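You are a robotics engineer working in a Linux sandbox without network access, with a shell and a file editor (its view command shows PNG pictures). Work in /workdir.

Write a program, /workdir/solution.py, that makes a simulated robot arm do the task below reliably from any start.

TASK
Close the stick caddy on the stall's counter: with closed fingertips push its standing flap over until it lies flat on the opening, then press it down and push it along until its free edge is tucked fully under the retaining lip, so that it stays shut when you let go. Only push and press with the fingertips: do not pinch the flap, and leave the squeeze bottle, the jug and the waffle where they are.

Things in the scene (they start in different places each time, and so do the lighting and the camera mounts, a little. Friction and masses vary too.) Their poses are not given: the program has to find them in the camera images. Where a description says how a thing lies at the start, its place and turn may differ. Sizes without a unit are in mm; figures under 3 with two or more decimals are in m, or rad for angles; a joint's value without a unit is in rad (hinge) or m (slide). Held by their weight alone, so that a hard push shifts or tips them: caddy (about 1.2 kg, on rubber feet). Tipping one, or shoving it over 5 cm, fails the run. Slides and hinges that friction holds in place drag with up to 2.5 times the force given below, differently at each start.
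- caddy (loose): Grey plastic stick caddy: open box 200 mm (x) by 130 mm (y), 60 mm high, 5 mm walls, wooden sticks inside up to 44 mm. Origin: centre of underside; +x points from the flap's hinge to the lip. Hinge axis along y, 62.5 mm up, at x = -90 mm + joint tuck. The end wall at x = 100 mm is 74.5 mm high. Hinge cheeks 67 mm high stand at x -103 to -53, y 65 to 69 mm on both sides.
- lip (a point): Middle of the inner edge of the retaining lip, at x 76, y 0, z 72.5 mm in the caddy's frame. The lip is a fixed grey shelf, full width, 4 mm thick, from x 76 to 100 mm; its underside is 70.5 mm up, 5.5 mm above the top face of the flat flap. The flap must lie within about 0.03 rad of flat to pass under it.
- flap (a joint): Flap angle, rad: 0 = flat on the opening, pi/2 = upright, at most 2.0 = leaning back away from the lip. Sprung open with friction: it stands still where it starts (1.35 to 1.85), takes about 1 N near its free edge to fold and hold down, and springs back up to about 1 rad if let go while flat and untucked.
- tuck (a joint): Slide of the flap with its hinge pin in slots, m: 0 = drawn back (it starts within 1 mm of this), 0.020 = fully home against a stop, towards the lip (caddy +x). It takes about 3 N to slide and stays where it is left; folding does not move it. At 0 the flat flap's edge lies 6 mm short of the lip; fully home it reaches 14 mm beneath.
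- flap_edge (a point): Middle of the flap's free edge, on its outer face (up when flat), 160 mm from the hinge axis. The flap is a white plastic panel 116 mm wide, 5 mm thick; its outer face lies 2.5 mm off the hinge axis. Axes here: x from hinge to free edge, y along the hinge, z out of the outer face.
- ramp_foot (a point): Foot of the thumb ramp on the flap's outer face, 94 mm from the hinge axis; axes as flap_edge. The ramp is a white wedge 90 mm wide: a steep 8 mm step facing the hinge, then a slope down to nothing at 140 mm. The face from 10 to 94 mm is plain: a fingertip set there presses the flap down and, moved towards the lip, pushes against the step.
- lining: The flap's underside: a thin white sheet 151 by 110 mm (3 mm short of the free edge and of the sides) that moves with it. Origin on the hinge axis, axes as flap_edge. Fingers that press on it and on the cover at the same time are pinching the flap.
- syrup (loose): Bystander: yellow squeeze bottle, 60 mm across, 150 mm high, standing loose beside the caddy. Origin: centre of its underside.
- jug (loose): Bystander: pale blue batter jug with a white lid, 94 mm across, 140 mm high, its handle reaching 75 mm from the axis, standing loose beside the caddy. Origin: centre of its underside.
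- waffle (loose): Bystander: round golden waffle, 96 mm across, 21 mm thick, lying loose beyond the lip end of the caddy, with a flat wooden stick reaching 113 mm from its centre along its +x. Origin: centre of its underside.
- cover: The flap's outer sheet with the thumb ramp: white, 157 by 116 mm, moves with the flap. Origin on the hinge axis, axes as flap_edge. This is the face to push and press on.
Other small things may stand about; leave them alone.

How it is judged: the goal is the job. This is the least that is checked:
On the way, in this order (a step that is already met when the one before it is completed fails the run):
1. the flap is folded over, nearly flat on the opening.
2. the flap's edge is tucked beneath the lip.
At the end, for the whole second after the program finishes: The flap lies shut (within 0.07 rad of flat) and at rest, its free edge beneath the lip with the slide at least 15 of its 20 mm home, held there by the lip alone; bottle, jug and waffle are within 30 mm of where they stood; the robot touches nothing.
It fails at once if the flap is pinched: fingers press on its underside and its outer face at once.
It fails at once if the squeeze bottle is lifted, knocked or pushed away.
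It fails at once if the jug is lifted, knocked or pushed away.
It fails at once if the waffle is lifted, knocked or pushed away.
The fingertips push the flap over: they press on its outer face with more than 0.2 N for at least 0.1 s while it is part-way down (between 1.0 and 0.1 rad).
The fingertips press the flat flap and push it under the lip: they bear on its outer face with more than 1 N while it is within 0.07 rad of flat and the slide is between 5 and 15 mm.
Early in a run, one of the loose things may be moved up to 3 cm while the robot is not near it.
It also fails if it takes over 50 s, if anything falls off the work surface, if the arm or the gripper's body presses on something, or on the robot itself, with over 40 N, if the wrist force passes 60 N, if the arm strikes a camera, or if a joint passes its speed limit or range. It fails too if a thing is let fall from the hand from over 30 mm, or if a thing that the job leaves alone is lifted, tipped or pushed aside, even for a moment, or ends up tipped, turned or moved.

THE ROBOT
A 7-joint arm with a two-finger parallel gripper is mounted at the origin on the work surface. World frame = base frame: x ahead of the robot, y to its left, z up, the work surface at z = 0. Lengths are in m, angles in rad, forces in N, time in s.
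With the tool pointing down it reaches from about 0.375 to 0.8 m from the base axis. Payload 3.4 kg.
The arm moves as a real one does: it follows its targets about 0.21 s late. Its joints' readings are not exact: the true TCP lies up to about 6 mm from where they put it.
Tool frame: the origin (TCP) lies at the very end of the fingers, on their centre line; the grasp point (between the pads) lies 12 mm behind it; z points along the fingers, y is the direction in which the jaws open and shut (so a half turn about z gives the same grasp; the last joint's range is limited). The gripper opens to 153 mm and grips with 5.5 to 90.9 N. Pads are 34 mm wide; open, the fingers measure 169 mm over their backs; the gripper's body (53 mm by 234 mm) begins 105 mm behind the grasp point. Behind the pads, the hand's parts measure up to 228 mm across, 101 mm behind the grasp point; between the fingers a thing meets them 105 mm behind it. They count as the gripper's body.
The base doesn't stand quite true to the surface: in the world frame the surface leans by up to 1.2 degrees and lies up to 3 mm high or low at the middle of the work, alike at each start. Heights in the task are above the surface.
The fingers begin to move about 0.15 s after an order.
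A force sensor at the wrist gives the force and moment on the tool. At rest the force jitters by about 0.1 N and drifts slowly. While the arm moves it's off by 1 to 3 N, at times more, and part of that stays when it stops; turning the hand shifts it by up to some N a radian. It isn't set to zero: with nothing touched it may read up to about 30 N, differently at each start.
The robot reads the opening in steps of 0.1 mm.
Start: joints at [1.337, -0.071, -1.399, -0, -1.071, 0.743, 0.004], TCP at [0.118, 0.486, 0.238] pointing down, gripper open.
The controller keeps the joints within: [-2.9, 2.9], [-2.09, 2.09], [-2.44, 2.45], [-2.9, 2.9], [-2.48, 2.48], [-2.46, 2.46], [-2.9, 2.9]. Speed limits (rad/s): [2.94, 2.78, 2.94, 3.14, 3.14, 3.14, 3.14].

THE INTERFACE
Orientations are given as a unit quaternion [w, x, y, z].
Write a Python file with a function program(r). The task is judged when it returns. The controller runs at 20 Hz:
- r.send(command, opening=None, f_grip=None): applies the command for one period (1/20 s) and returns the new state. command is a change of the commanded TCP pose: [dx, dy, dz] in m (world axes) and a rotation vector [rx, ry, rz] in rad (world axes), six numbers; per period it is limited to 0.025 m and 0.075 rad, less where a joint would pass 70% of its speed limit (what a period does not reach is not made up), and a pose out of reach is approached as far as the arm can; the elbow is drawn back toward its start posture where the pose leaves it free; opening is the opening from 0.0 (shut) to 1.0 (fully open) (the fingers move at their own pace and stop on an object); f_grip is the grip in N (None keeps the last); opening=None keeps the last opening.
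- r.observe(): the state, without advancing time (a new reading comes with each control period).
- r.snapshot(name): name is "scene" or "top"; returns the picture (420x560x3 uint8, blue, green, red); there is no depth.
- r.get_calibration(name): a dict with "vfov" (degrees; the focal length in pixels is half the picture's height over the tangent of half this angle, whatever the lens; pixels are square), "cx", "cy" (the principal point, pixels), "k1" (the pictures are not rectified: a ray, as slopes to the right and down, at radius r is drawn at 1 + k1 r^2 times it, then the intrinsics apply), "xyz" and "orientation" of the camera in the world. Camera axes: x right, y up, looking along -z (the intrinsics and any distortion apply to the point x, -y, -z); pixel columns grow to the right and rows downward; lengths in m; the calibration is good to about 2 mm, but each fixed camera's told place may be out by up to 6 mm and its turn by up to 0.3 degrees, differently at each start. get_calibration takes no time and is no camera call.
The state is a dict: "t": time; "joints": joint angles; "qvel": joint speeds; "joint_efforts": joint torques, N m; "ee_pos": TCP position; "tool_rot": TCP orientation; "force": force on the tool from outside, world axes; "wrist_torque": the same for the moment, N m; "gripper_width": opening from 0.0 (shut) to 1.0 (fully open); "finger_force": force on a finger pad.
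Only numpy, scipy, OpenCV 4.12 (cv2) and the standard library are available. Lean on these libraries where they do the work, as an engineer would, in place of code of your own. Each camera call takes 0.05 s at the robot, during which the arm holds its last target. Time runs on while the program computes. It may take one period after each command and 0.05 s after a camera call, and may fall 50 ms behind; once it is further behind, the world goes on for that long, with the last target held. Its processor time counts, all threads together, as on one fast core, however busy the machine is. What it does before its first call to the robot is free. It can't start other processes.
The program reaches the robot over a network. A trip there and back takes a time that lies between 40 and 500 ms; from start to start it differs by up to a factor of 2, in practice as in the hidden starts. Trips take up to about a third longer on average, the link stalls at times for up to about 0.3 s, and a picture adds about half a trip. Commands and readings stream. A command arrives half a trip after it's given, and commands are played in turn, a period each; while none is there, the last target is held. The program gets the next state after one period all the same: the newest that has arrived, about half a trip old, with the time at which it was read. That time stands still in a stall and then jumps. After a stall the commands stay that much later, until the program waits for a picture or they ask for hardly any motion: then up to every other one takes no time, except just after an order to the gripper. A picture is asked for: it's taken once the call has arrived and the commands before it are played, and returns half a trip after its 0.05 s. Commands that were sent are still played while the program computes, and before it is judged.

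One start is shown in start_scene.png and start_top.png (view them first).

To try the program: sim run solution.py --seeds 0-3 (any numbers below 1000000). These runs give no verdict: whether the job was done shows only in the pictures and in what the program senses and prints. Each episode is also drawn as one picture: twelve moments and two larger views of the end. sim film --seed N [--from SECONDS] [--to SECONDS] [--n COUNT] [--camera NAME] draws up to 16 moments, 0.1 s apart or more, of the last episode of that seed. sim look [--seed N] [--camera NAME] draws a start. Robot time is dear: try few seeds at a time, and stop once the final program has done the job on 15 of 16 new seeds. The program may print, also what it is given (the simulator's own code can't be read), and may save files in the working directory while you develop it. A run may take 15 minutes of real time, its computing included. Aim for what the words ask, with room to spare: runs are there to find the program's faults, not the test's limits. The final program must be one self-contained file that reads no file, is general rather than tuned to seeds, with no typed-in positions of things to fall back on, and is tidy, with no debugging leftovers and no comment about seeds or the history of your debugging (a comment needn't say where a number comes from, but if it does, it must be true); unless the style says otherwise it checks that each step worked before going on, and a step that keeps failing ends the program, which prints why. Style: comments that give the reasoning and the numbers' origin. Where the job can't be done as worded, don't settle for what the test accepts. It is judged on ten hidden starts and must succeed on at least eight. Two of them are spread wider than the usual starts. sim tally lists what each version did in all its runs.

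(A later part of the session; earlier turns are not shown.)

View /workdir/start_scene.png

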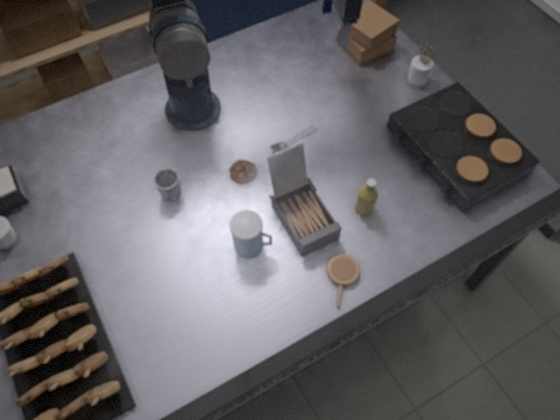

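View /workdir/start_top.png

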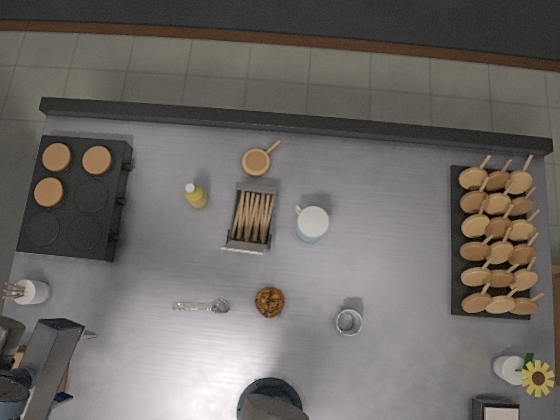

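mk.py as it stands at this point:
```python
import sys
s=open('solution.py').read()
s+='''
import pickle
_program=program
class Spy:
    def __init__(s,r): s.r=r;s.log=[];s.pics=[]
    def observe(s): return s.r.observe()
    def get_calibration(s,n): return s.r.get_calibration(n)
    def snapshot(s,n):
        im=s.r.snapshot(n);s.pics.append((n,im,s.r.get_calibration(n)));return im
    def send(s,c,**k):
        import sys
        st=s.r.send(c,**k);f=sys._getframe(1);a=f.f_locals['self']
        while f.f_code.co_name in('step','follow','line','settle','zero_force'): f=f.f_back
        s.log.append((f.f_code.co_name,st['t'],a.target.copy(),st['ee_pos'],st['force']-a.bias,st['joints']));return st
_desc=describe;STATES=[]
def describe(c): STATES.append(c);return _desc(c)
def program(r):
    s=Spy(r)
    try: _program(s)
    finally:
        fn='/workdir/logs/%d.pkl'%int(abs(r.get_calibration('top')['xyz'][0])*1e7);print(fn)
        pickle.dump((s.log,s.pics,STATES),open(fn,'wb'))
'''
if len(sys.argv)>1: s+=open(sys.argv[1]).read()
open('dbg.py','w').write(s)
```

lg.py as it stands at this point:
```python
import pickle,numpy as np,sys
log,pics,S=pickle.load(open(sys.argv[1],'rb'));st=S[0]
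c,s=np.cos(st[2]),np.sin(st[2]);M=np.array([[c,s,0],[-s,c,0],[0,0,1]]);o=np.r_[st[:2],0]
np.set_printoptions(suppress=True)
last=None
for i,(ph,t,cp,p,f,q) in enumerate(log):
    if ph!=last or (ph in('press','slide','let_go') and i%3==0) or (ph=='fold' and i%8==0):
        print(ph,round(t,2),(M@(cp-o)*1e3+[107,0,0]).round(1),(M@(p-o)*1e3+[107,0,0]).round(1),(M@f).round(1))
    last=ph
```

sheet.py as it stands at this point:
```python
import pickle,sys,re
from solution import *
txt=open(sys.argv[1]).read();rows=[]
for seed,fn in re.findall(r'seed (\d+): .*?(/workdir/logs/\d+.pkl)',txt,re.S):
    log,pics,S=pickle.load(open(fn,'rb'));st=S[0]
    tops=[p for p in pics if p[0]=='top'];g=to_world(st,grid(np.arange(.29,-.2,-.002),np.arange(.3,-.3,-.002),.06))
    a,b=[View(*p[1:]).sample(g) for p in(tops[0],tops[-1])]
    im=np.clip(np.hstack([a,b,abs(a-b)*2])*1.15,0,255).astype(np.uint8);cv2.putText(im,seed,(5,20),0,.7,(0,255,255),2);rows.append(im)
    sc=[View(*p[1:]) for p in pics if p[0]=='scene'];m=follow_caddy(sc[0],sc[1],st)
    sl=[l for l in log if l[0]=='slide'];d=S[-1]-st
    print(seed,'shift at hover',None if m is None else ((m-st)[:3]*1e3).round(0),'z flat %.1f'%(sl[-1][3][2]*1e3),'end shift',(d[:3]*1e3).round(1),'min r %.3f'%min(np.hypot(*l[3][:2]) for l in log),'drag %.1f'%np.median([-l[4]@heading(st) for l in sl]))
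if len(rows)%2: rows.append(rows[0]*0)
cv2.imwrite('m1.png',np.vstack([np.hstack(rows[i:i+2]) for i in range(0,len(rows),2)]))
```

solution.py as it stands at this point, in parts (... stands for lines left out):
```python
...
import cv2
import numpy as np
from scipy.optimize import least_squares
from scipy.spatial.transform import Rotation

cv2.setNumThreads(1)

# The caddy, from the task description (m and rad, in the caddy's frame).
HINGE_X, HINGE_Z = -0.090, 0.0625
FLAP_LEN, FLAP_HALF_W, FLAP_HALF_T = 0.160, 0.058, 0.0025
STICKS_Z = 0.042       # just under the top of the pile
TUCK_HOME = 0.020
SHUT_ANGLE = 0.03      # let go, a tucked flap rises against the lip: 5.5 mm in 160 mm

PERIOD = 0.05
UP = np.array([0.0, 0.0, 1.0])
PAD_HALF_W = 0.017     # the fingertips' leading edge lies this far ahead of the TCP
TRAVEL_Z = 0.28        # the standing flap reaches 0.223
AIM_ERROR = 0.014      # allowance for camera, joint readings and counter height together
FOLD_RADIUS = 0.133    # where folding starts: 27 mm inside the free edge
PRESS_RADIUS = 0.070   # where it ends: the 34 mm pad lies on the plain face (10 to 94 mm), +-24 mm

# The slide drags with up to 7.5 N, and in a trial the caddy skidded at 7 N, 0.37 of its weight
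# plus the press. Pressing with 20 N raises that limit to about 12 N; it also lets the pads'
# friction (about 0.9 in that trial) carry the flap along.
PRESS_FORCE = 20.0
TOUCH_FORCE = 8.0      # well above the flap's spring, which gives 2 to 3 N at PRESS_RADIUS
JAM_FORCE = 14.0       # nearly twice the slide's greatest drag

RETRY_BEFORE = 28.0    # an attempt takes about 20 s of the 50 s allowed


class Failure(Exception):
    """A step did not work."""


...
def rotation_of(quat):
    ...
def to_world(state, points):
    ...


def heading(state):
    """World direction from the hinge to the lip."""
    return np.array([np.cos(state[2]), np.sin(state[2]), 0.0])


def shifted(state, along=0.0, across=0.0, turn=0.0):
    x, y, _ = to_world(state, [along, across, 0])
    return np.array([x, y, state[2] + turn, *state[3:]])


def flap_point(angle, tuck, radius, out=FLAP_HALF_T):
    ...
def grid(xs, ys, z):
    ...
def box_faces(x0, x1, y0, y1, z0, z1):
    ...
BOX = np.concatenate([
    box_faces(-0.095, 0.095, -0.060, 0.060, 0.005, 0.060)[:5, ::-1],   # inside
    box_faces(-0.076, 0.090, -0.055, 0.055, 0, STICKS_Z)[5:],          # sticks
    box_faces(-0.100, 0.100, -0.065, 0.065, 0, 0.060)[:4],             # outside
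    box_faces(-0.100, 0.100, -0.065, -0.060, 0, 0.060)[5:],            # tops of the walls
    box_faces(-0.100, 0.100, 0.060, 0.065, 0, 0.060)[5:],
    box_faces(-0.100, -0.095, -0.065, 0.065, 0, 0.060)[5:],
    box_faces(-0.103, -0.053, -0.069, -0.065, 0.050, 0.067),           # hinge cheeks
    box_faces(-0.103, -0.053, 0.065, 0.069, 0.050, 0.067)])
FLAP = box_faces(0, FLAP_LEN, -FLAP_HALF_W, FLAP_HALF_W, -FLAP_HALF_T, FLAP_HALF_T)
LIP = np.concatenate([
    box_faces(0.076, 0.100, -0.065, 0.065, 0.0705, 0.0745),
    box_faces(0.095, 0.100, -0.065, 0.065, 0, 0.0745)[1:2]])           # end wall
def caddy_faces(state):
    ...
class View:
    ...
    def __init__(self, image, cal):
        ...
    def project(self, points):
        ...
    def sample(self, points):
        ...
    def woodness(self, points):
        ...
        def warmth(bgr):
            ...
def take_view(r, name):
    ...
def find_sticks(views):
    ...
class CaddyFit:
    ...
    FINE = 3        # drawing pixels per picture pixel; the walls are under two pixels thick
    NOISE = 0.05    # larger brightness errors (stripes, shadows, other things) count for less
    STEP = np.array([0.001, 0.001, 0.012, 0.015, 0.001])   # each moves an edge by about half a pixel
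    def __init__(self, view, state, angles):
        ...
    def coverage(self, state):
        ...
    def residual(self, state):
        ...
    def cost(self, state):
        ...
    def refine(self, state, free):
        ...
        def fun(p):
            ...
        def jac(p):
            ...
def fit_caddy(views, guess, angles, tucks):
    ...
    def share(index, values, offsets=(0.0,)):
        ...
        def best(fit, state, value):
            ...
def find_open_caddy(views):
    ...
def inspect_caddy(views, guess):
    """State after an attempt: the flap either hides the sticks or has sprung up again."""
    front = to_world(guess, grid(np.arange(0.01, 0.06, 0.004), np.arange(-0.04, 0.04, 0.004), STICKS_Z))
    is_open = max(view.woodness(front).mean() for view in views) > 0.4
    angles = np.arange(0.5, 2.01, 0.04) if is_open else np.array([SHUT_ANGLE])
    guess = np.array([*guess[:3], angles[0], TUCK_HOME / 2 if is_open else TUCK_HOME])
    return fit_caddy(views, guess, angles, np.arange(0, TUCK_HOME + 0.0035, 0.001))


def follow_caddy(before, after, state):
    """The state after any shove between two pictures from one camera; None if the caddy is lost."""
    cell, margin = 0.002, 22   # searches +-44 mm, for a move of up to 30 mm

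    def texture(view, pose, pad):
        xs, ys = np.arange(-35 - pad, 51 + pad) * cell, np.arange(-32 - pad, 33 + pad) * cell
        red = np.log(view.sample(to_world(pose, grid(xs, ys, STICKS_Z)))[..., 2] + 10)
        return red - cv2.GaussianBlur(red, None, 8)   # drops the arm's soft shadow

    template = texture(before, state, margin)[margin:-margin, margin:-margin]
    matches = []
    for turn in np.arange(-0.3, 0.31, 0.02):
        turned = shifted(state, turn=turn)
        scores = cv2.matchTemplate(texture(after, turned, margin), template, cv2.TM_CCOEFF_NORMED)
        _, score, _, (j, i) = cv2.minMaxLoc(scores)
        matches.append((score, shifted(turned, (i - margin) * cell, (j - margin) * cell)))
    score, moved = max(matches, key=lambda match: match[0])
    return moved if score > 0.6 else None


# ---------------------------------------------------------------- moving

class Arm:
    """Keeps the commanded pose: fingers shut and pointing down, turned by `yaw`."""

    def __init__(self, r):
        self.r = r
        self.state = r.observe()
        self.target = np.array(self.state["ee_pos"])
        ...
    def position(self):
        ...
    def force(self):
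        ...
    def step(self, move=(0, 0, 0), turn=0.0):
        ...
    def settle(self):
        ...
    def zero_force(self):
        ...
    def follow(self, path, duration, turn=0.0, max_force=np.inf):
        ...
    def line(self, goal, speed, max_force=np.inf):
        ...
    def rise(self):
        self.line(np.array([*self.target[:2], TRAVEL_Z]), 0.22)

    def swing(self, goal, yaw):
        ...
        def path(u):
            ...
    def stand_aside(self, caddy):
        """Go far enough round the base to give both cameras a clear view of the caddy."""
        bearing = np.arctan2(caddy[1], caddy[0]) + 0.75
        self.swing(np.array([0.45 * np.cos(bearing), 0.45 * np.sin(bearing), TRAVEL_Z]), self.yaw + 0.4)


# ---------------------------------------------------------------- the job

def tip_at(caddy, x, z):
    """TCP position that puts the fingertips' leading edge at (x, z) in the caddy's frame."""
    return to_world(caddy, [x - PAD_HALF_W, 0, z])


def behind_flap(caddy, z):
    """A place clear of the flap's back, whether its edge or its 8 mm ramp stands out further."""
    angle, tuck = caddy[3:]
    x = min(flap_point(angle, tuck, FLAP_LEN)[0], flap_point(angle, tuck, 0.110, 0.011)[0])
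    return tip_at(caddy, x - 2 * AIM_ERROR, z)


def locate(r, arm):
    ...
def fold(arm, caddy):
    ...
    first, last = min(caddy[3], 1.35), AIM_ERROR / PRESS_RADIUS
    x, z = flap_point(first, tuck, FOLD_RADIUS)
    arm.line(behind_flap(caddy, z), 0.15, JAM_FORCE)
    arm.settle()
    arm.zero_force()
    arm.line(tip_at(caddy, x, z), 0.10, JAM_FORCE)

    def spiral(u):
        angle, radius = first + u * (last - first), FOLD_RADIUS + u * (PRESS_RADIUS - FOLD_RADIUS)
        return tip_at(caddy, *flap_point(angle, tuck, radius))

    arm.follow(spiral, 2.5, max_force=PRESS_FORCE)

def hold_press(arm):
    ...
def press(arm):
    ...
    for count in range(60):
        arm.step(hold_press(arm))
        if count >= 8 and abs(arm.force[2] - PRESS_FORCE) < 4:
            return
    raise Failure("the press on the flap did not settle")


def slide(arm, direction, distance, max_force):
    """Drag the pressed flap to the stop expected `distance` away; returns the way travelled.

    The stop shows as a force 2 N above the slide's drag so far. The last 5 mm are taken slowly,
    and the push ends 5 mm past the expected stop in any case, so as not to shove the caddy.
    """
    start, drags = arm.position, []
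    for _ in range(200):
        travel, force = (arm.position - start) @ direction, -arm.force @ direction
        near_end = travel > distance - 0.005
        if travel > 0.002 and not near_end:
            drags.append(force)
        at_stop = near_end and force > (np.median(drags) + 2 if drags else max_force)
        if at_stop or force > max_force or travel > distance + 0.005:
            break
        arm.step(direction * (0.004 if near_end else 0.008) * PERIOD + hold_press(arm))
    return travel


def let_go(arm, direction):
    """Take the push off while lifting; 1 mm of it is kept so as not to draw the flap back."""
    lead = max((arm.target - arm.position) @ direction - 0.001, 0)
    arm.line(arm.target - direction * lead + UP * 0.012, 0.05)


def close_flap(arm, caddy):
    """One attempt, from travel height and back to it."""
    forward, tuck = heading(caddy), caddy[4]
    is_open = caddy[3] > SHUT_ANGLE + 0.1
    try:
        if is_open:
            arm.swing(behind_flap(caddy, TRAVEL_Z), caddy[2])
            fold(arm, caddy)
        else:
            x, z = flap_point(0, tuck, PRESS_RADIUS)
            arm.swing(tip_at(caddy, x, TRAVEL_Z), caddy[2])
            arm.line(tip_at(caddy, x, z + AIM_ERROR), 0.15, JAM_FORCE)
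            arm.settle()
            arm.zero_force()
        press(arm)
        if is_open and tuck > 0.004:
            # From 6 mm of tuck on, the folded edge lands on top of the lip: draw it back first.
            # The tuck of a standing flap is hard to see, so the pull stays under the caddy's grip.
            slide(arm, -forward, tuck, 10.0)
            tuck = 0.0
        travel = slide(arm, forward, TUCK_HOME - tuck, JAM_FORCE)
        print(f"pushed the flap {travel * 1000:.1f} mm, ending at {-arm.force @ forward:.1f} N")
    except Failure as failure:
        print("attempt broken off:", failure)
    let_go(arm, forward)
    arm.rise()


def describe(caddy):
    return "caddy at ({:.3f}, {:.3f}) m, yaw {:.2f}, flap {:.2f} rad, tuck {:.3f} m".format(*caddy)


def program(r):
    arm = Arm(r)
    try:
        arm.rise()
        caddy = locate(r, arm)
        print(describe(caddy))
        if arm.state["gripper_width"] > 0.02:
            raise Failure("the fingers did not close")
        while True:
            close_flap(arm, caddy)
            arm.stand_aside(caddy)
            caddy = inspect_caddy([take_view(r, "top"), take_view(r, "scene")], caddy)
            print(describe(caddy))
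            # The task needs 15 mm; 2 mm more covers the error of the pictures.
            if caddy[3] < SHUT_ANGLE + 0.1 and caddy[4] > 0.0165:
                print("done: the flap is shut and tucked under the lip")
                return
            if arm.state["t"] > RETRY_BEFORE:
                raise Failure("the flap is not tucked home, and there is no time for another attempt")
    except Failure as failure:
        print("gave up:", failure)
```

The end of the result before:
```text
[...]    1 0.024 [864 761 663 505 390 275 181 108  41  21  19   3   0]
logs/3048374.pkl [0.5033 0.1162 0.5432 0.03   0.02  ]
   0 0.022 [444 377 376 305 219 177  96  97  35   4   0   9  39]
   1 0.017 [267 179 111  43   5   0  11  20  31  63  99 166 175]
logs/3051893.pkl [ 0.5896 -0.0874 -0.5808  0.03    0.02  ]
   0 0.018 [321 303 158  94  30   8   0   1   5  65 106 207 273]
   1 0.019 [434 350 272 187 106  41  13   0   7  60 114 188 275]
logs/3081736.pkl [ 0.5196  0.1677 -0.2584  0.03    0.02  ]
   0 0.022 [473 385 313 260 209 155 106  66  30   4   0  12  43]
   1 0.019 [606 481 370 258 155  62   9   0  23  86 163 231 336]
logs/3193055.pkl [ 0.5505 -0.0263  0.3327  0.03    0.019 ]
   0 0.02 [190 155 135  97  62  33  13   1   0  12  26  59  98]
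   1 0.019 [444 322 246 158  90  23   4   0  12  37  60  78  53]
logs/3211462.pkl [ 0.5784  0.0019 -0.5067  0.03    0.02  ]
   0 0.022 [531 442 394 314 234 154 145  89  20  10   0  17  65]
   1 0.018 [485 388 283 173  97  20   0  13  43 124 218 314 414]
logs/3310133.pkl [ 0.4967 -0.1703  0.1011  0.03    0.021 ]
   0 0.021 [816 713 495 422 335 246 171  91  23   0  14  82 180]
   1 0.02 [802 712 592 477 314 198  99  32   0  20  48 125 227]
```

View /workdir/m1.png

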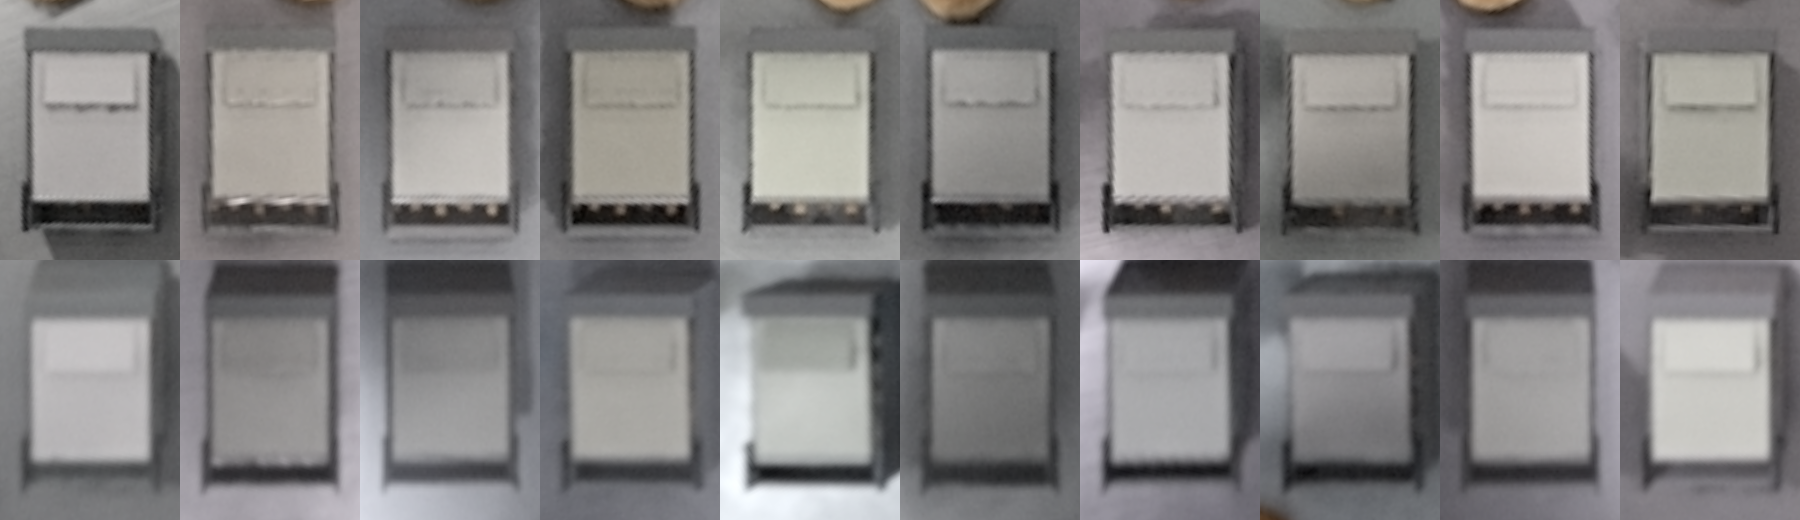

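```bash
cd /workdir; python3 - <<'E'
s=open('solution.py').read()
def rep(a,b):
    global s
    assert s.count(a)==1,a
    s=s.replace(a,b)
def between(a,b,new):
    global s
    i=s.index(a);j=s.index(b,i) if b else len(s)
    s=s[:i]+new+s[j:]
rep("TUCK_HOME = 0.020\n","TUCK_HOME = 0.020\nMAX_DRAG = 7.5         # N: the slide's 3 N, times up to 2.5\n")
rep("# The slide drags with up to 7.5 N, and in a trial the caddy skidded at 7 N, 0.37 of its weight\n# plus the press. Pressing with 20 N raises that limit to about 12 N; it also lets the pads'\n# friction (about 0.9 in that trial) carry the flap along.",
"# The caddy skids at about 0.37 of its weight plus the press (measured), so a light press would let\n# the slide's drag shove it. 20 N raises that limit to about 12 N, and lets the pads' friction\n# (measured: about 0.9) carry the flap along even before they reach the ramp's step.")
rep("# nearly twice the slide's greatest drag","# nearly twice MAX_DRAG")
rep("FOLD_RADIUS = 0.133 ","FOLD_ANGLE = 1.35      # the least angle at which the flap starts\nFOLD_RADIUS = 0.133 ")
rep("def shifted(",'''def is_open(state):
    return state[3] > SHUT_ANGLE + 0.1


def shifted(''')
rep("""    is_open = max(view.woodness(front).mean() for view in views) > 0.4
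    angles = np.arange(0.5, 2.01, 0.04) if is_open else np.array([SHUT_ANGLE])
    guess = np.array([*guess[:3], angles[0], TUCK_HOME / 2 if is_open else TUCK_HOME])
""","""    if max(view.woodness(front).mean() for view in views) > 0.4:
        angles, tuck = np.arange(0.5, 2.01, 0.04), TUCK_HOME / 2
    else:
        angles, tuck = np.array([SHUT_ANGLE]), TUCK_HOME
    guess = np.array([*guess[:3], angles[0], tuck])
""")
rep("""        self.line(np.array([*self.target[:2], TRAVEL_Z]), 0.22)
""","""        self.line(above(self.target), 0.22)
""")
rep("class Arm:",'''def above(point):
    return np.array([point[0], point[1], TRAVEL_Z])


class Arm:''')
rep("""        self.swing(np.array([0.45 * np.cos(bearing), 0.45 * np.sin(bearing), TRAVEL_Z]), self.yaw + 0.4)""",
"""        self.rise()
        self.swing(above([0.45 * np.cos(bearing), 0.45 * np.sin(bearing)]), self.yaw + 0.4)""")
between("def behind_flap(","    def spiral(u)",'''def start_point(caddy):
    """Where an attempt starts: clear behind a standing flap, or just above a flat one."""
    angle, tuck = caddy[3:]
    if not is_open(caddy):
        x, z = flap_point(0, tuck, PRESS_RADIUS)
        return tip_at(caddy, x, z + AIM_ERROR)
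    # Either the free edge or the 8 mm ramp stands out furthest, depending on the lean.
    back = min(flap_point(angle, tuck, FLAP_LEN)[0], flap_point(angle, tuck, 0.094, 0.0105)[0])
    _, z = flap_point(min(angle, FOLD_ANGLE), tuck, FOLD_RADIUS)
    return tip_at(caddy, back - 2 * AIM_ERROR, z)


def approach(arm, caddy):
    arm.swing(above(start_point(caddy)), caddy[2])
    arm.line(start_point(caddy), 0.15, JAM_FORCE)


def locate(r, arm):
    """Find the caddy and bring the fingertips behind its flap.

    The caddy may be shoved while the hand is away, so it is checked again before and after the
    descent. That uses the scene camera, as the arm then hides it from the top one.
    """
    for _ in range(3):
        views = [take_view(r, "top"), take_view(r, "scene")]
        try:
            seen = find_open_caddy(views)
        except Failure as failure:
            print("looking again:", failure)
            continue
        try:
            arm.swing(above(start_point(seen)), seen[2])
            approach(arm, follow_caddy(views[1], take_view(r, "scene"), seen))
            return follow_caddy(views[1], take_view(r, "scene"), seen)
        except Failure as failure:
            print("looking again:", failure)
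            arm.stand_aside(seen)
    raise Failure("could not find and approach the caddy in three tries")


def fold(arm, caddy):
    """Push the flap over until it is 0.2 rad (AIM_ERROR at the fingertips) short of flat.

    The fingertips spiral in from near the free edge, where the flap is lightest, to the plain
    face. Rubbing towards the hinge keeps the slide back, so that the edge misses the lip.
    """
    tuck = caddy[4]
    first, last = min(caddy[3], FOLD_ANGLE), AIM_ERROR / PRESS_RADIUS
    arm.line(tip_at(caddy, *flap_point(first, tuck, FOLD_RADIUS)), 0.10, JAM_FORCE)

''')
rep('''    """The state after any shove between two pictures from one camera; None if the caddy is lost."""''','''    """The state after any shove between two pictures from one camera."""''')
rep("""    return moved if score > 0.6 else None
""","""    if score < 0.6:
        raise Failure("the caddy is not where it was seen")
    return moved
""")
between("def slide(","def let_go(",'''def slide(arm, direction, distance, max_force):
    """Drag the pressed flap to the stop expected `distance` away; returns whether it was felt there.

    The stop shows as a force 2 N above the slide's drag so far. The last 4 mm are taken at half
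    speed, and the push ends 5 mm past the expected stop in any case, so as not to shove the caddy.
    """
    start, drags = arm.position, []
    for _ in range(200):
        travel, force = (arm.position - start) @ direction, -arm.force @ direction
        near_end = travel > distance - 0.004
        if travel > 0.002 and not near_end:
            drags.append(force)
        at_stop = near_end and force > np.median(drags or MAX_DRAG) + 2
        if at_stop or force > max_force or travel > distance + 0.005:
            break
        arm.step(direction * (0.004 if near_end else 0.008) * PERIOD + hold_press(arm))
    print(f"slid {travel * 1000:.1f} mm, ending at {force:.1f} N, {'at' if at_stop else 'not at'} the expected stop")
    return at_stop


''')
between("def close_flap(","def describe(",'''def close_flap(arm, caddy):
    """One attempt, from near the start point; returns whether the slide's home stop was felt."""
    forward, tuck, felt_home = heading(caddy), caddy[4], False
    try:
        arm.line(start_point(caddy), 0.10, JAM_FORCE)
        arm.settle()
        arm.zero_force()
        if is_open(caddy):
            fold(arm, caddy)
        press(arm)
        if is_open(caddy) and tuck > 0.004:
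            # From 6 mm of tuck on, the folded edge lands on top of the lip: draw it back first.
            # A standing flap's tuck is hard to see, so the pull is kept too weak to skid the caddy.
            slide(arm, -forward, tuck, MAX_DRAG + 2.5)
            tuck = 0.0
        felt_home = slide(arm, forward, TUCK_HOME - tuck, JAM_FORCE)
    except Failure as failure:
        print("attempt broken off:", failure)
    let_go(arm, forward)
    return felt_home


''')
between("        while True:\n            close_flap",'                print("done','''        while True:
            felt_home = close_flap(arm, caddy)
            arm.stand_aside(caddy)
            caddy = inspect_caddy([take_view(r, "top"), take_view(r, "scene")], caddy)
            print(describe(caddy))
            # The task needs 15 mm. The pictures read a tuck to about 2 mm, but up to 5 mm short
            # when the hinge glints; if the stop was felt, they need only agree roughly.
            if not is_open(caddy) and caddy[4] > (0.0125 if felt_home else 0.0175):
''')
rep('''no time for another attempt")
''','''no time for another attempt")
            approach(arm, caddy)
''')
open('solution.py','w').write(s)
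E
sed -i "s/sc\[0\],sc\[1\],st/sc[0],sc[-2],st/" sheet.py
cat > inj1.py <<'E'
# first pictures say the caddy is 30 mm from where it then is; first push stops half way
_tv=take_view;N=[0,0]
def take_view(r,n):
    v=_tv(r,n);N[0]+=1
    if N[0]<=2: v.xyz=v.xyz+[0.024,-0.018,0]
    return v
_sl=slide
def slide(arm,d,dist,mf):
    N[1]+=1
    return _sl(arm,d,0.005 if N[1]==1 else dist,mf)
E
cat > inj2.py <<'E'
# first attempt slides the flap forward while it is still raised, then lets go
_pr=press;N=[0]
def press(arm):
    N[0]+=1
    if N[0]==1:
        c=STATES[0];arm.settle();arm.line(arm.target+heading(c)*0.036+UP*0.001,0.02);arm.settle();raise Failure('injected')
    _pr(arm)
E
python3 mk.py inj1.py; sim run dbg.py --seeds 11; python3 mk.py inj2.py; sim run dbg.py --seeds 12
```

```text
seed 11: ran (35.76 s, 1.62 s of it while the program computed)
  peaks (forces smoothed over 0.04 s; joint_speed as a share of its limit): {'wrist_N': 27.34, 'joint_speed': 0.24}
  printed:
    caddy at (0.488, 0.018) m, yaw -0.57, flap 1.42 rad, tuck 0.000 m
    slid 10.1 mm, ending at 3.7 N, not at the expected stop
    caddy at (0.487, 0.018) m, yaw -0.56, flap 0.03 rad, tuck 0.010 m
    slid 8.2 mm, ending at 6.6 N, at the expected stop
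    caddy at (0.487, 0.018) m, yaw -0.57, flap 0.03 rad, tuck 0.019 m
    done: the flap is shut and tucked under the lip
    /workdir/logs/3156409.pkl
seed 11 drawn, picture: /workdir/pics/film_21_11.png
1 run
seed 12: ran (39.61 s, 2.2 s of it while the program computed)
  peaks (forces smoothed over 0.04 s; joint_speed as a share of its limit): {'wrist_N': 29.89, 'joint_speed': 0.24}
  printed:
    caddy at (0.438, 0.223) m, yaw -0.38, flap 1.52 rad, tuck 0.000 m
    attempt broken off: injected
    caddy at (0.443, 0.223) m, yaw -0.38, flap 0.78 rad, tuck 0.012 m
    slid 17.2 mm, ending at 4.2 N, not at the expected stop
    slid 14.5 mm, ending at 14.2 N, not at the expected stop
    caddy at (0.455, 0.214) m, yaw -0.40, flap 0.03 rad, tuck 0.020 m
    done: the flap is shut and tucked under the lip
    /workdir/logs/3130590.pkl
seed 12 drawn, picture: /workdir/pics/film_22_12.png
1 run
```

```bash
cd /workdir; python3 lg.py logs/3130590.pkl | tail -85; sim film --seed 12 --from 11 --to 36 --n 16
```

View /workdir/pics/film_22_12.png

```text
fold 20.21 [ 48.5   1.5 157.8] [ 48.2   2.1 159. ] [ 0.3 -0.1  0.1]
fold 20.51 [ 68.3   1.4 157.8] [ 51.4   1.9 158. ] [-0.1  0.6  0.1]
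fold 20.91 [105.3   1.3 157.8] [ 84.4   1.9 158.5] [-0.3  0.7 -0.3]
fold 21.31 [109.7   1.3 155.4] [107.7   1.6 158.2] [-0.6 -0.1  0.2]
fold 21.71 [110.1   1.3 142.6] [109.9   2.  152.5] [ 0.1 -0.6  1.6]
fold 22.11 [107.8   1.3 122.9] [109.8   1.5 136.2] [0.1 0.5 1.1]
fold 22.51 [101.2   1.3 102.8] [105.6   1.4 115.6] [ 0.3 -0.4  0.8]
fold 22.91 [92.5  1.3 87.9] [97.9  1.6 97.2] [ 1.  -0.1  1.8]
fold 23.31 [86.   1.3 80.1] [89.8  1.8 85.3] [ 0.9 -0.   2.7]
press 23.61 [84.7  1.3 78.5] [86.   1.8 80.8] [ 1.2 -0.2  2.5]
press 23.66 [84.7  1.3 78.1] [85.6  1.8 80.4] [ 1.1 -0.2  2.3]
press 23.81 [84.7  1.3 76.9] [85.2  1.9 79.6] [ 1.3 -0.2  2.6]
press 23.96 [84.7  1.3 75.7] [85.1  1.9 78.7] [ 1.4 -0.3  2.6]
press 24.11 [84.7  1.3 74.5] [85.1  1.9 77.7] [ 1.4 -0.3  2.6]
press 24.26 [84.7  1.3 73.3] [85.   1.9 76.2] [ 1.7 -0.2  3. ]
press 24.41 [84.7  1.3 72.1] [84.9  1.9 74.8] [1.6 0.1 3.1]
press 24.56 [84.7  1.3 70.9] [84.9  1.8 73.6] [1.9 0.  3.3]
press 24.71 [84.7  1.3 69.7] [84.9  1.8 72.4] [ 2.2 -0.   3.7]
press 24.86 [84.7  1.3 68.5] [84.8  1.8 71.2] [1.9 0.3 3.5]
press 25.01 [84.7  1.3 67.3] [84.8  1.8 70. ] [2.3 0.1 3.2]
press 25.16 [84.7  1.3 66.1] [84.9  1.8 68.8] [2.5 0.2 3.2]
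press 25.31 [84.7  1.3 64.9] [84.8  1.8 67.6] [ 2.8 -0.3  3.2]
press 25.46 [84.7  1.3 63.7] [84.8  1.8 66.4] [ 3.1 -0.6  3.3]
press 25.61 [84.7  1.3 62.5] [84.8  1.8 65.2] [3.  0.1 3.6]
press 25.76 [84.7  1.3 61.3] [84.8  1.8 64. ] [ 3.  -0.3  3.4]
press 25.91 [84.7  1.3 60.4] [84.9  1.9 63.3] [ 1.8 -1.9 13.9]
press 26.06 [84.7  1.3 60.3] [84.9  1.9 63.1] [ 0.3 -3.5 21.4]
press 26.21 [84.7  1.3 60.3] [85.   1.9 63. ] [-0.3 -4.3 24.3]
press 26.36 [84.7  1.3 60.5] [85.   1.9 63. ] [-0.3 -4.6 25.1]
press 26.51 [84.7  1.3 60.6] [85.  2. 63.] [-0.5 -4.6 24.9]
press 26.66 [84.7  1.3 60.8] [85.  2. 63.] [-0.5 -4.7 25. ]
press 26.81 [84.7  1.3 60.9] [85.   1.9 63. ] [-0.5 -4.6 25. ]
press 26.96 [84.7  1.3 61.1] [85.   1.9 63. ] [-0.5 -4.6 24.9]
press 27.11 [84.7  1.3 61.2] [85.  2. 63.] [-0.5 -4.6 25. ]
press 27.26 [84.7  1.3 61.4] [85.  2. 63.] [-0.5 -4.6 24.9]
press 27.41 [84.7  1.3 61.5] [85.   1.9 63. ] [-0.2 -4.3 24.9]
press 27.56 [84.7  1.3 61.7] [85.   1.9 63. ] [ 0.1 -4.1 24.7]
press 27.71 [84.7  1.3 61.8] [85.   1.9 63.1] [ 0.2 -4.  23.9]
slide 27.76 [84.3  1.3 61.8] [85.   1.9 63. ] [ 0.2 -3.9 23.7]
slide 27.86 [83.5  1.3 61.9] [84.9  1.9 63.1] [ 0.5 -3.9 22.4]
slide 28.01 [82.3  1.3 61.9] [84.8  2.  63.2] [ 4.5 -4.1 15.6]
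slide 28.16 [81.1  1.3 61.8] [84.1  2.2 63.2] [ 4.7 -4.1 15. ]
slide 28.31 [79.9  1.4 61.6] [83.   2.2 63.2] [ 4.9 -4.4 15.7]
slide 28.46 [78.7  1.4 61.5] [81.9  2.3 63.1] [ 4.9 -4.5 16.3]
slide 28.61 [77.5  1.4 61.4] [80.7  2.3 63.1] [ 5.  -4.1 16.5]
slide 28.76 [76.3  1.4 61.3] [79.6  2.3 63. ] [ 5.  -4.4 17.5]
slide 28.91 [75.1  1.4 61.2] [78.4  2.4 63. ] [ 4.9 -4.6 17.8]
slide 29.06 [73.9  1.4 61.2] [77.2  2.4 62.9] [ 5.  -4.6 18.3]
slide 29.21 [73.1  1.4 61.1] [76.1  2.4 62.9] [ 5.  -4.9 18.2]
slide 29.36 [72.5  1.4 61.1] [75.   2.5 62.8] [ 4.9 -4.5 18.6]
slide 29.51 [71.9  1.4 61. ] [74.3  2.5 62.8] [ 4.6 -4.8 18.7]
slide 29.66 [71.3  1.4 61. ] [73.7  2.5 62.8] [ 5.  -4.8 18.7]
slide 29.81 [70.7  1.4 60.9] [73.1  2.5 62.8] [ 4.8 -4.8 18.8]
slide 29.96 [70.1  1.4 60.9] [72.5  2.5 62.7] [ 4.9 -4.7 19. ]
slide 30.11 [69.5  1.4 60.9] [71.9  2.5 62.7] [ 4.8 -4.5 18.8]
slide 30.26 [68.9  1.4 60.7] [70.7  2.3 61.7] [3.9 0.  2.9]
slide 30.41 [68.3  1.4 60.2] [69.6  2.  60.9] [3.8 0.1 3.4]
slide 30.56 [67.7  1.4 59.6] [68.6  1.9 60.9] [ 3.3 -0.2  2.8]
slide 30.71 [67.1  1.4 59.1] [68.2  2.  60.7] [ 4.  -0.4  3.9]
slide 30.86 [67.1  1.4 58.7] [67.6  2.  60.2] [ 4.5 -0.2  4.7]
slide 31.01 [68.3  1.4 58.2] [67.2  2.  59.9] [ 4.1 -0.6  7.6]
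slide 31.16 [69.5  1.4 57.9] [67.2  2.  59.8] [ 3.9 -0.4  9.5]
slide 31.31 [70.7  1.4 57.6] [67.3  2.  59.6] [-1.6 -0.6 16.5]
slide 31.46 [71.9  1.4 57.6] [67.4  2.  59.5] [-4.8 -0.6 20. ]
slide 31.61 [73.1  1.4 57.6] [68.5  2.  59.5] [-4.7 -1.6 21.2]
slide 31.76 [74.3  1.4 57.6] [69.7  1.9 59.5] [-4.4 -1.6 21.2]
slide 31.91 [75.5  1.4 57.6] [70.9  1.9 59.5] [-4.5 -1.7 21.7]
slide 32.06 [76.7  1.4 57.7] [72.1  1.9 59.5] [-4.7 -1.4 21.6]
slide 32.21 [77.9  1.4 57.7] [73.2  1.9 59.5] [-4.4 -1.7 21.1]
slide 32.36 [79.1  1.4 57.8] [74.4  1.8 59.5] [-4.4 -2.  20.6]
slide 32.51 [80.3  1.3 57.8] [75.6  1.8 59.5] [-4.5 -1.7 20.2]
slide 32.58 [81.5  1.3 57.8] [76.2  1.8 59.6] [-4.6 -1.4 20.3]
slide 32.81 [82.7  1.3 57.8] [77.9  1.8 59.6] [-4.5 -2.1 20.6]
slide 32.96 [83.9  1.3 57.8] [78.5  1.7 59.6] [-4.8 -1.8 20.5]
slide 33.11 [85.1  1.3 57.8] [79.5  1.7 59.6] [-4.5 -2.2 20.6]
slide 33.26 [86.3  1.3 57.8] [80.6  1.7 59.6] [-4.6 -2.2 20.6]
slide 33.41 [87.5  1.3 57.9] [81.8  1.7 59.6] [-4.7 -2.1 20.5]
slide 33.56 [88.7  1.3 57.9] [82.1  1.6 59.6] [-8.6 -0.8 21.6]
slide 33.71 [89.9  1.3 57.9] [82.2  1.6 59.5] [-12.    0.   22.8]
let_go 33.86 [90.6  1.3 58.3] [82.3  1.5 59.5] [-15.1   0.7  24.1]
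let_go 34.01 [88.6  1.3 61.5] [82.8  1.5 59.5] [-15.3   0.   24.2]
let_go 34.16 [85.5  1.3 66.5] [83.7  1.5 59.6] [-13.3  -0.3  19.3]
let_go 34.31 [83.4  1.3 69.8] [84.5  1.4 60.3] [-2.7  0.5  2.6]
rise 34.41 [83.3  1.3 70.8] [85.4  1.  62.3] [ 0.1 -0.5 -0.3]
swing 35.66 [ 82.6   1.8 280. ] [ 84.9   3.7 249.2] [-0.6 -1.1  0.6]
picture: /workdir/pics/part_0_12.png
```

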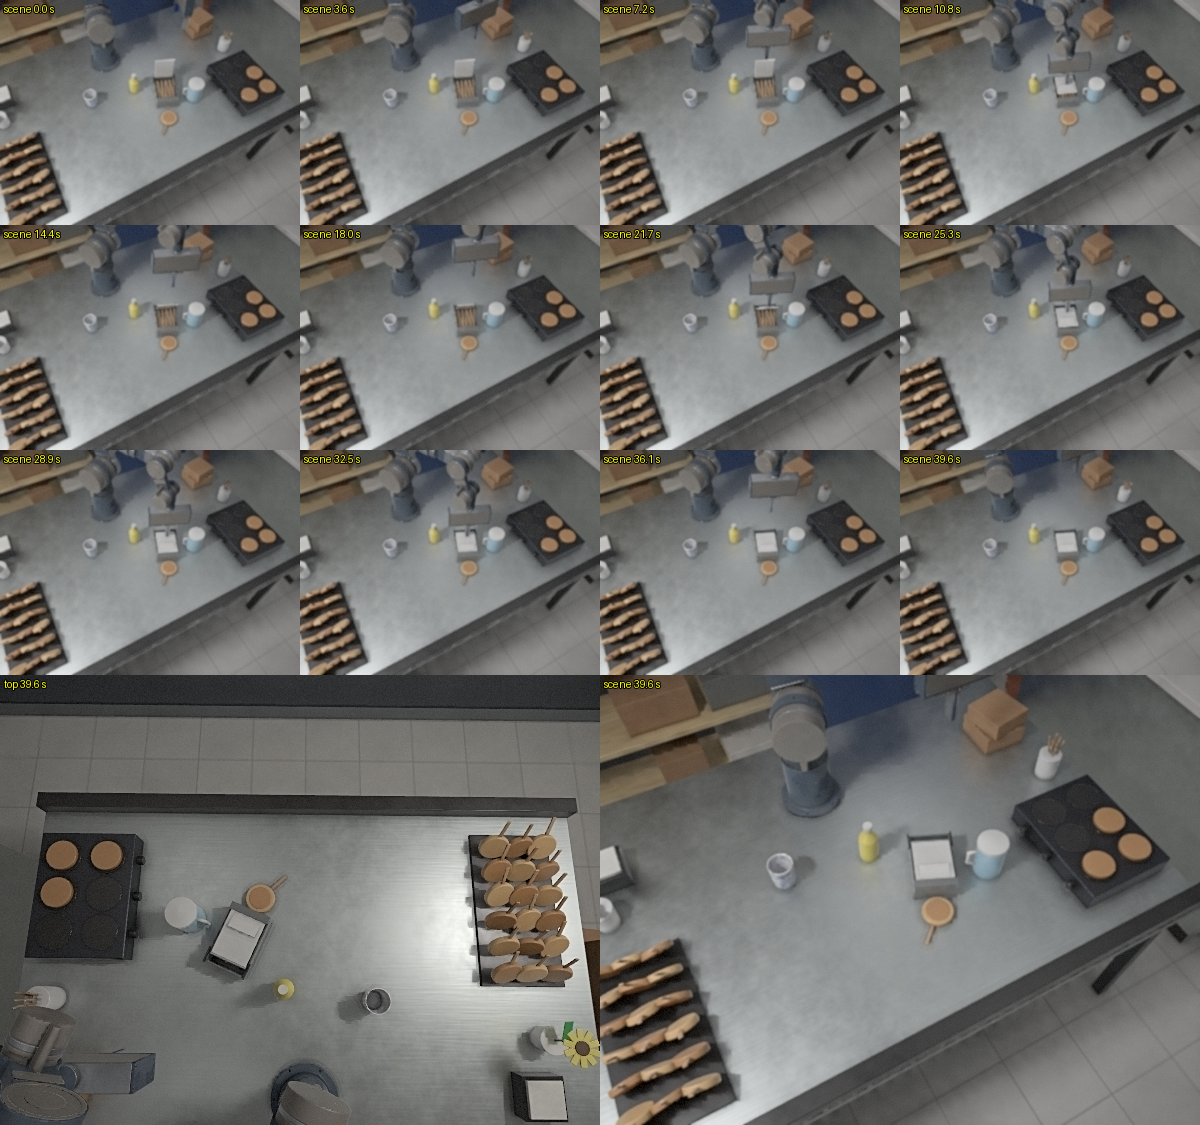

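```bash
cd /workdir; cat > t6.py <<'E'
import pickle,sys
from solution import *
np.set_printoptions(suppress=True,precision=4,linewidth=200)
om=np.mean
def spy(a,axis=None):
    if isinstance(a,list) and np.shape(a)==(2,5): print('   ',a[0],a[1])
    return om(a,axis=axis)
np.mean=spy
log,pics,S=pickle.load(open(sys.argv[1],'rb'));V=[View(*p[1:]) for p in pics]
print(find_sticks(V[:2]));print(find_open_caddy(V[:2]));print(inspect_caddy(V[-2:],S[-2]));print(S)
g=to_world(S[-1],grid(np.arange(.2,-.16,-.001),np.arange(.12,-.12,-.001),.066))
cv2.imwrite('m1.png',np.hstack([v.sample(g) for v in V]).astype(np.uint8))
E
python3 t6.py logs/3130590.pkl
```

View /workdir/m1.png

```text
[ 0.43    0.224  -0.4189  1.5708  0.    ]
    [ 0.4334  0.2296 -0.3804  1.525   0.    ] [ 0.4426  0.2174 -0.3705  1.525   0.    ]
[ 0.438   0.2235 -0.3754  1.525   0.    ]
    [ 0.4612  0.2136 -0.4041  0.03    0.02  ] [ 0.4482  0.2137 -0.3917  0.03    0.02  ]
[ 0.4547  0.2137 -0.3979  0.03    0.02  ]
[array([ 0.438 ,  0.2235, -0.3754,  1.525 ,  0.    ]), array([ 0.4428,  0.2229, -0.3787,  0.78  ,  0.012 ]), array([ 0.4547,  0.2137, -0.3979,  0.03  ,  0.02  ])]
```

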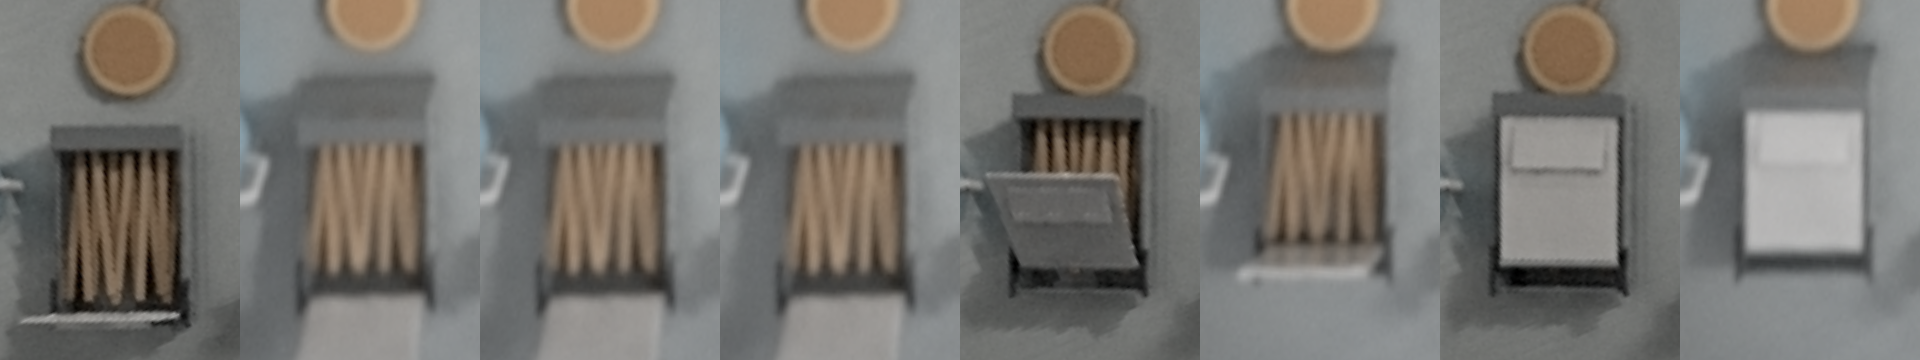

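```bash
cd /workdir; python3 - <<'E'
s=open('solution.py').read()
def rep(a,b):
    global s
    assert s.count(a)==1,a
    s=s.replace(a,b)
i=s.index("def let_go(");j=s.index("def close_flap(")
s=s[:i]+'''def let_go(arm, caddy):
    """Lift off the flap and withdraw towards the hinge.

    The push is taken off while lifting, all but 1 mm, so as not to draw the flap back. An untucked
    flap follows the fingertips up, and its ramp would wedge against fingers that rose straight and
    shove the caddy: they leave at 45 degrees or flatter, until they are 20 mm from the hinge.
    """
    forward = heading(caddy)
    lead = max((arm.target - arm.position) @ forward - 0.001, 0)
    arm.line(arm.target - forward * lead + UP * 0.012, 0.05)
    back = max((arm.target - tip_at(caddy, HINGE_X + 0.020, 0)) @ forward, 0)
    arm.line(arm.target - forward * back + UP * min(back, 0.07), 0.15)


'''+s[j:]
rep("    let_go(arm, forward)","    let_go(arm, caddy)")
rep("slide(arm, -forward, tuck, MAX","slide(arm, -forward, TUCK_HOME, MAX")
rep("""            # A standing flap's tuck is hard to see, so the pull is kept too weak to skid the caddy.
""","""            # A standing flap's tuck is hard to see, so pull all the way, until just over the drag.
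""")
rep("RETRY_BEFORE = 28.0    # an attempt takes about 20 s of the 50 s allowed","RETRY_BEFORE = 26.0    # another attempt takes up to 23 s, and 50 s are allowed")
open('solution.py','w').write(s)
E
python3 mk.py inj2.py; sim run dbg.py --seeds 12;python3 t6.py logs/3130590.pkl
```

View /workdir/m1.png

```text
seed 12: ran (39.54 s, 2.12 s of it while the program computed)
  peaks (forces smoothed over 0.04 s; joint_speed as a share of its limit): {'wrist_N': 27.32, 'joint_speed': 0.23}
  printed:
    caddy at (0.438, 0.223) m, yaw -0.38, flap 1.52 rad, tuck 0.000 m
    attempt broken off: injected
    caddy at (0.443, 0.223) m, yaw -0.38, flap 0.98 rad, tuck 0.013 m
    slid 25.1 mm, ending at 3.7 N, not at the expected stop
    slid 16.3 mm, ending at 6.8 N, at the expected stop
    caddy at (0.442, 0.219) m, yaw -0.39, flap 0.03 rad, tuck 0.020 m
    done: the flap is shut and tucked under the lip
    /workdir/logs/3130590.pkl
seed 12 drawn, picture: /workdir/pics/film_23_12.png
1 run
[ 0.43    0.224  -0.4189  1.5708  0.    ]
    [ 0.4334  0.2296 -0.3804  1.525   0.    ] [ 0.4426  0.2174 -0.3705  1.525   0.    ]
[ 0.438   0.2235 -0.3754  1.525   0.    ]
    [ 0.4368  0.2242 -0.388   0.03    0.02  ] [ 0.4464  0.2141 -0.3842  0.03    0.02  ]
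[ 0.4416  0.2191 -0.3861  0.03    0.02  ]
[array([ 0.438 ,  0.2235, -0.3754,  1.525 ,  0.    ]), array([ 0.4426,  0.2226, -0.38  ,  0.98  ,  0.013 ]), array([ 0.4416,  0.2191, -0.3861,  0.03  ,  0.02  ])]
```

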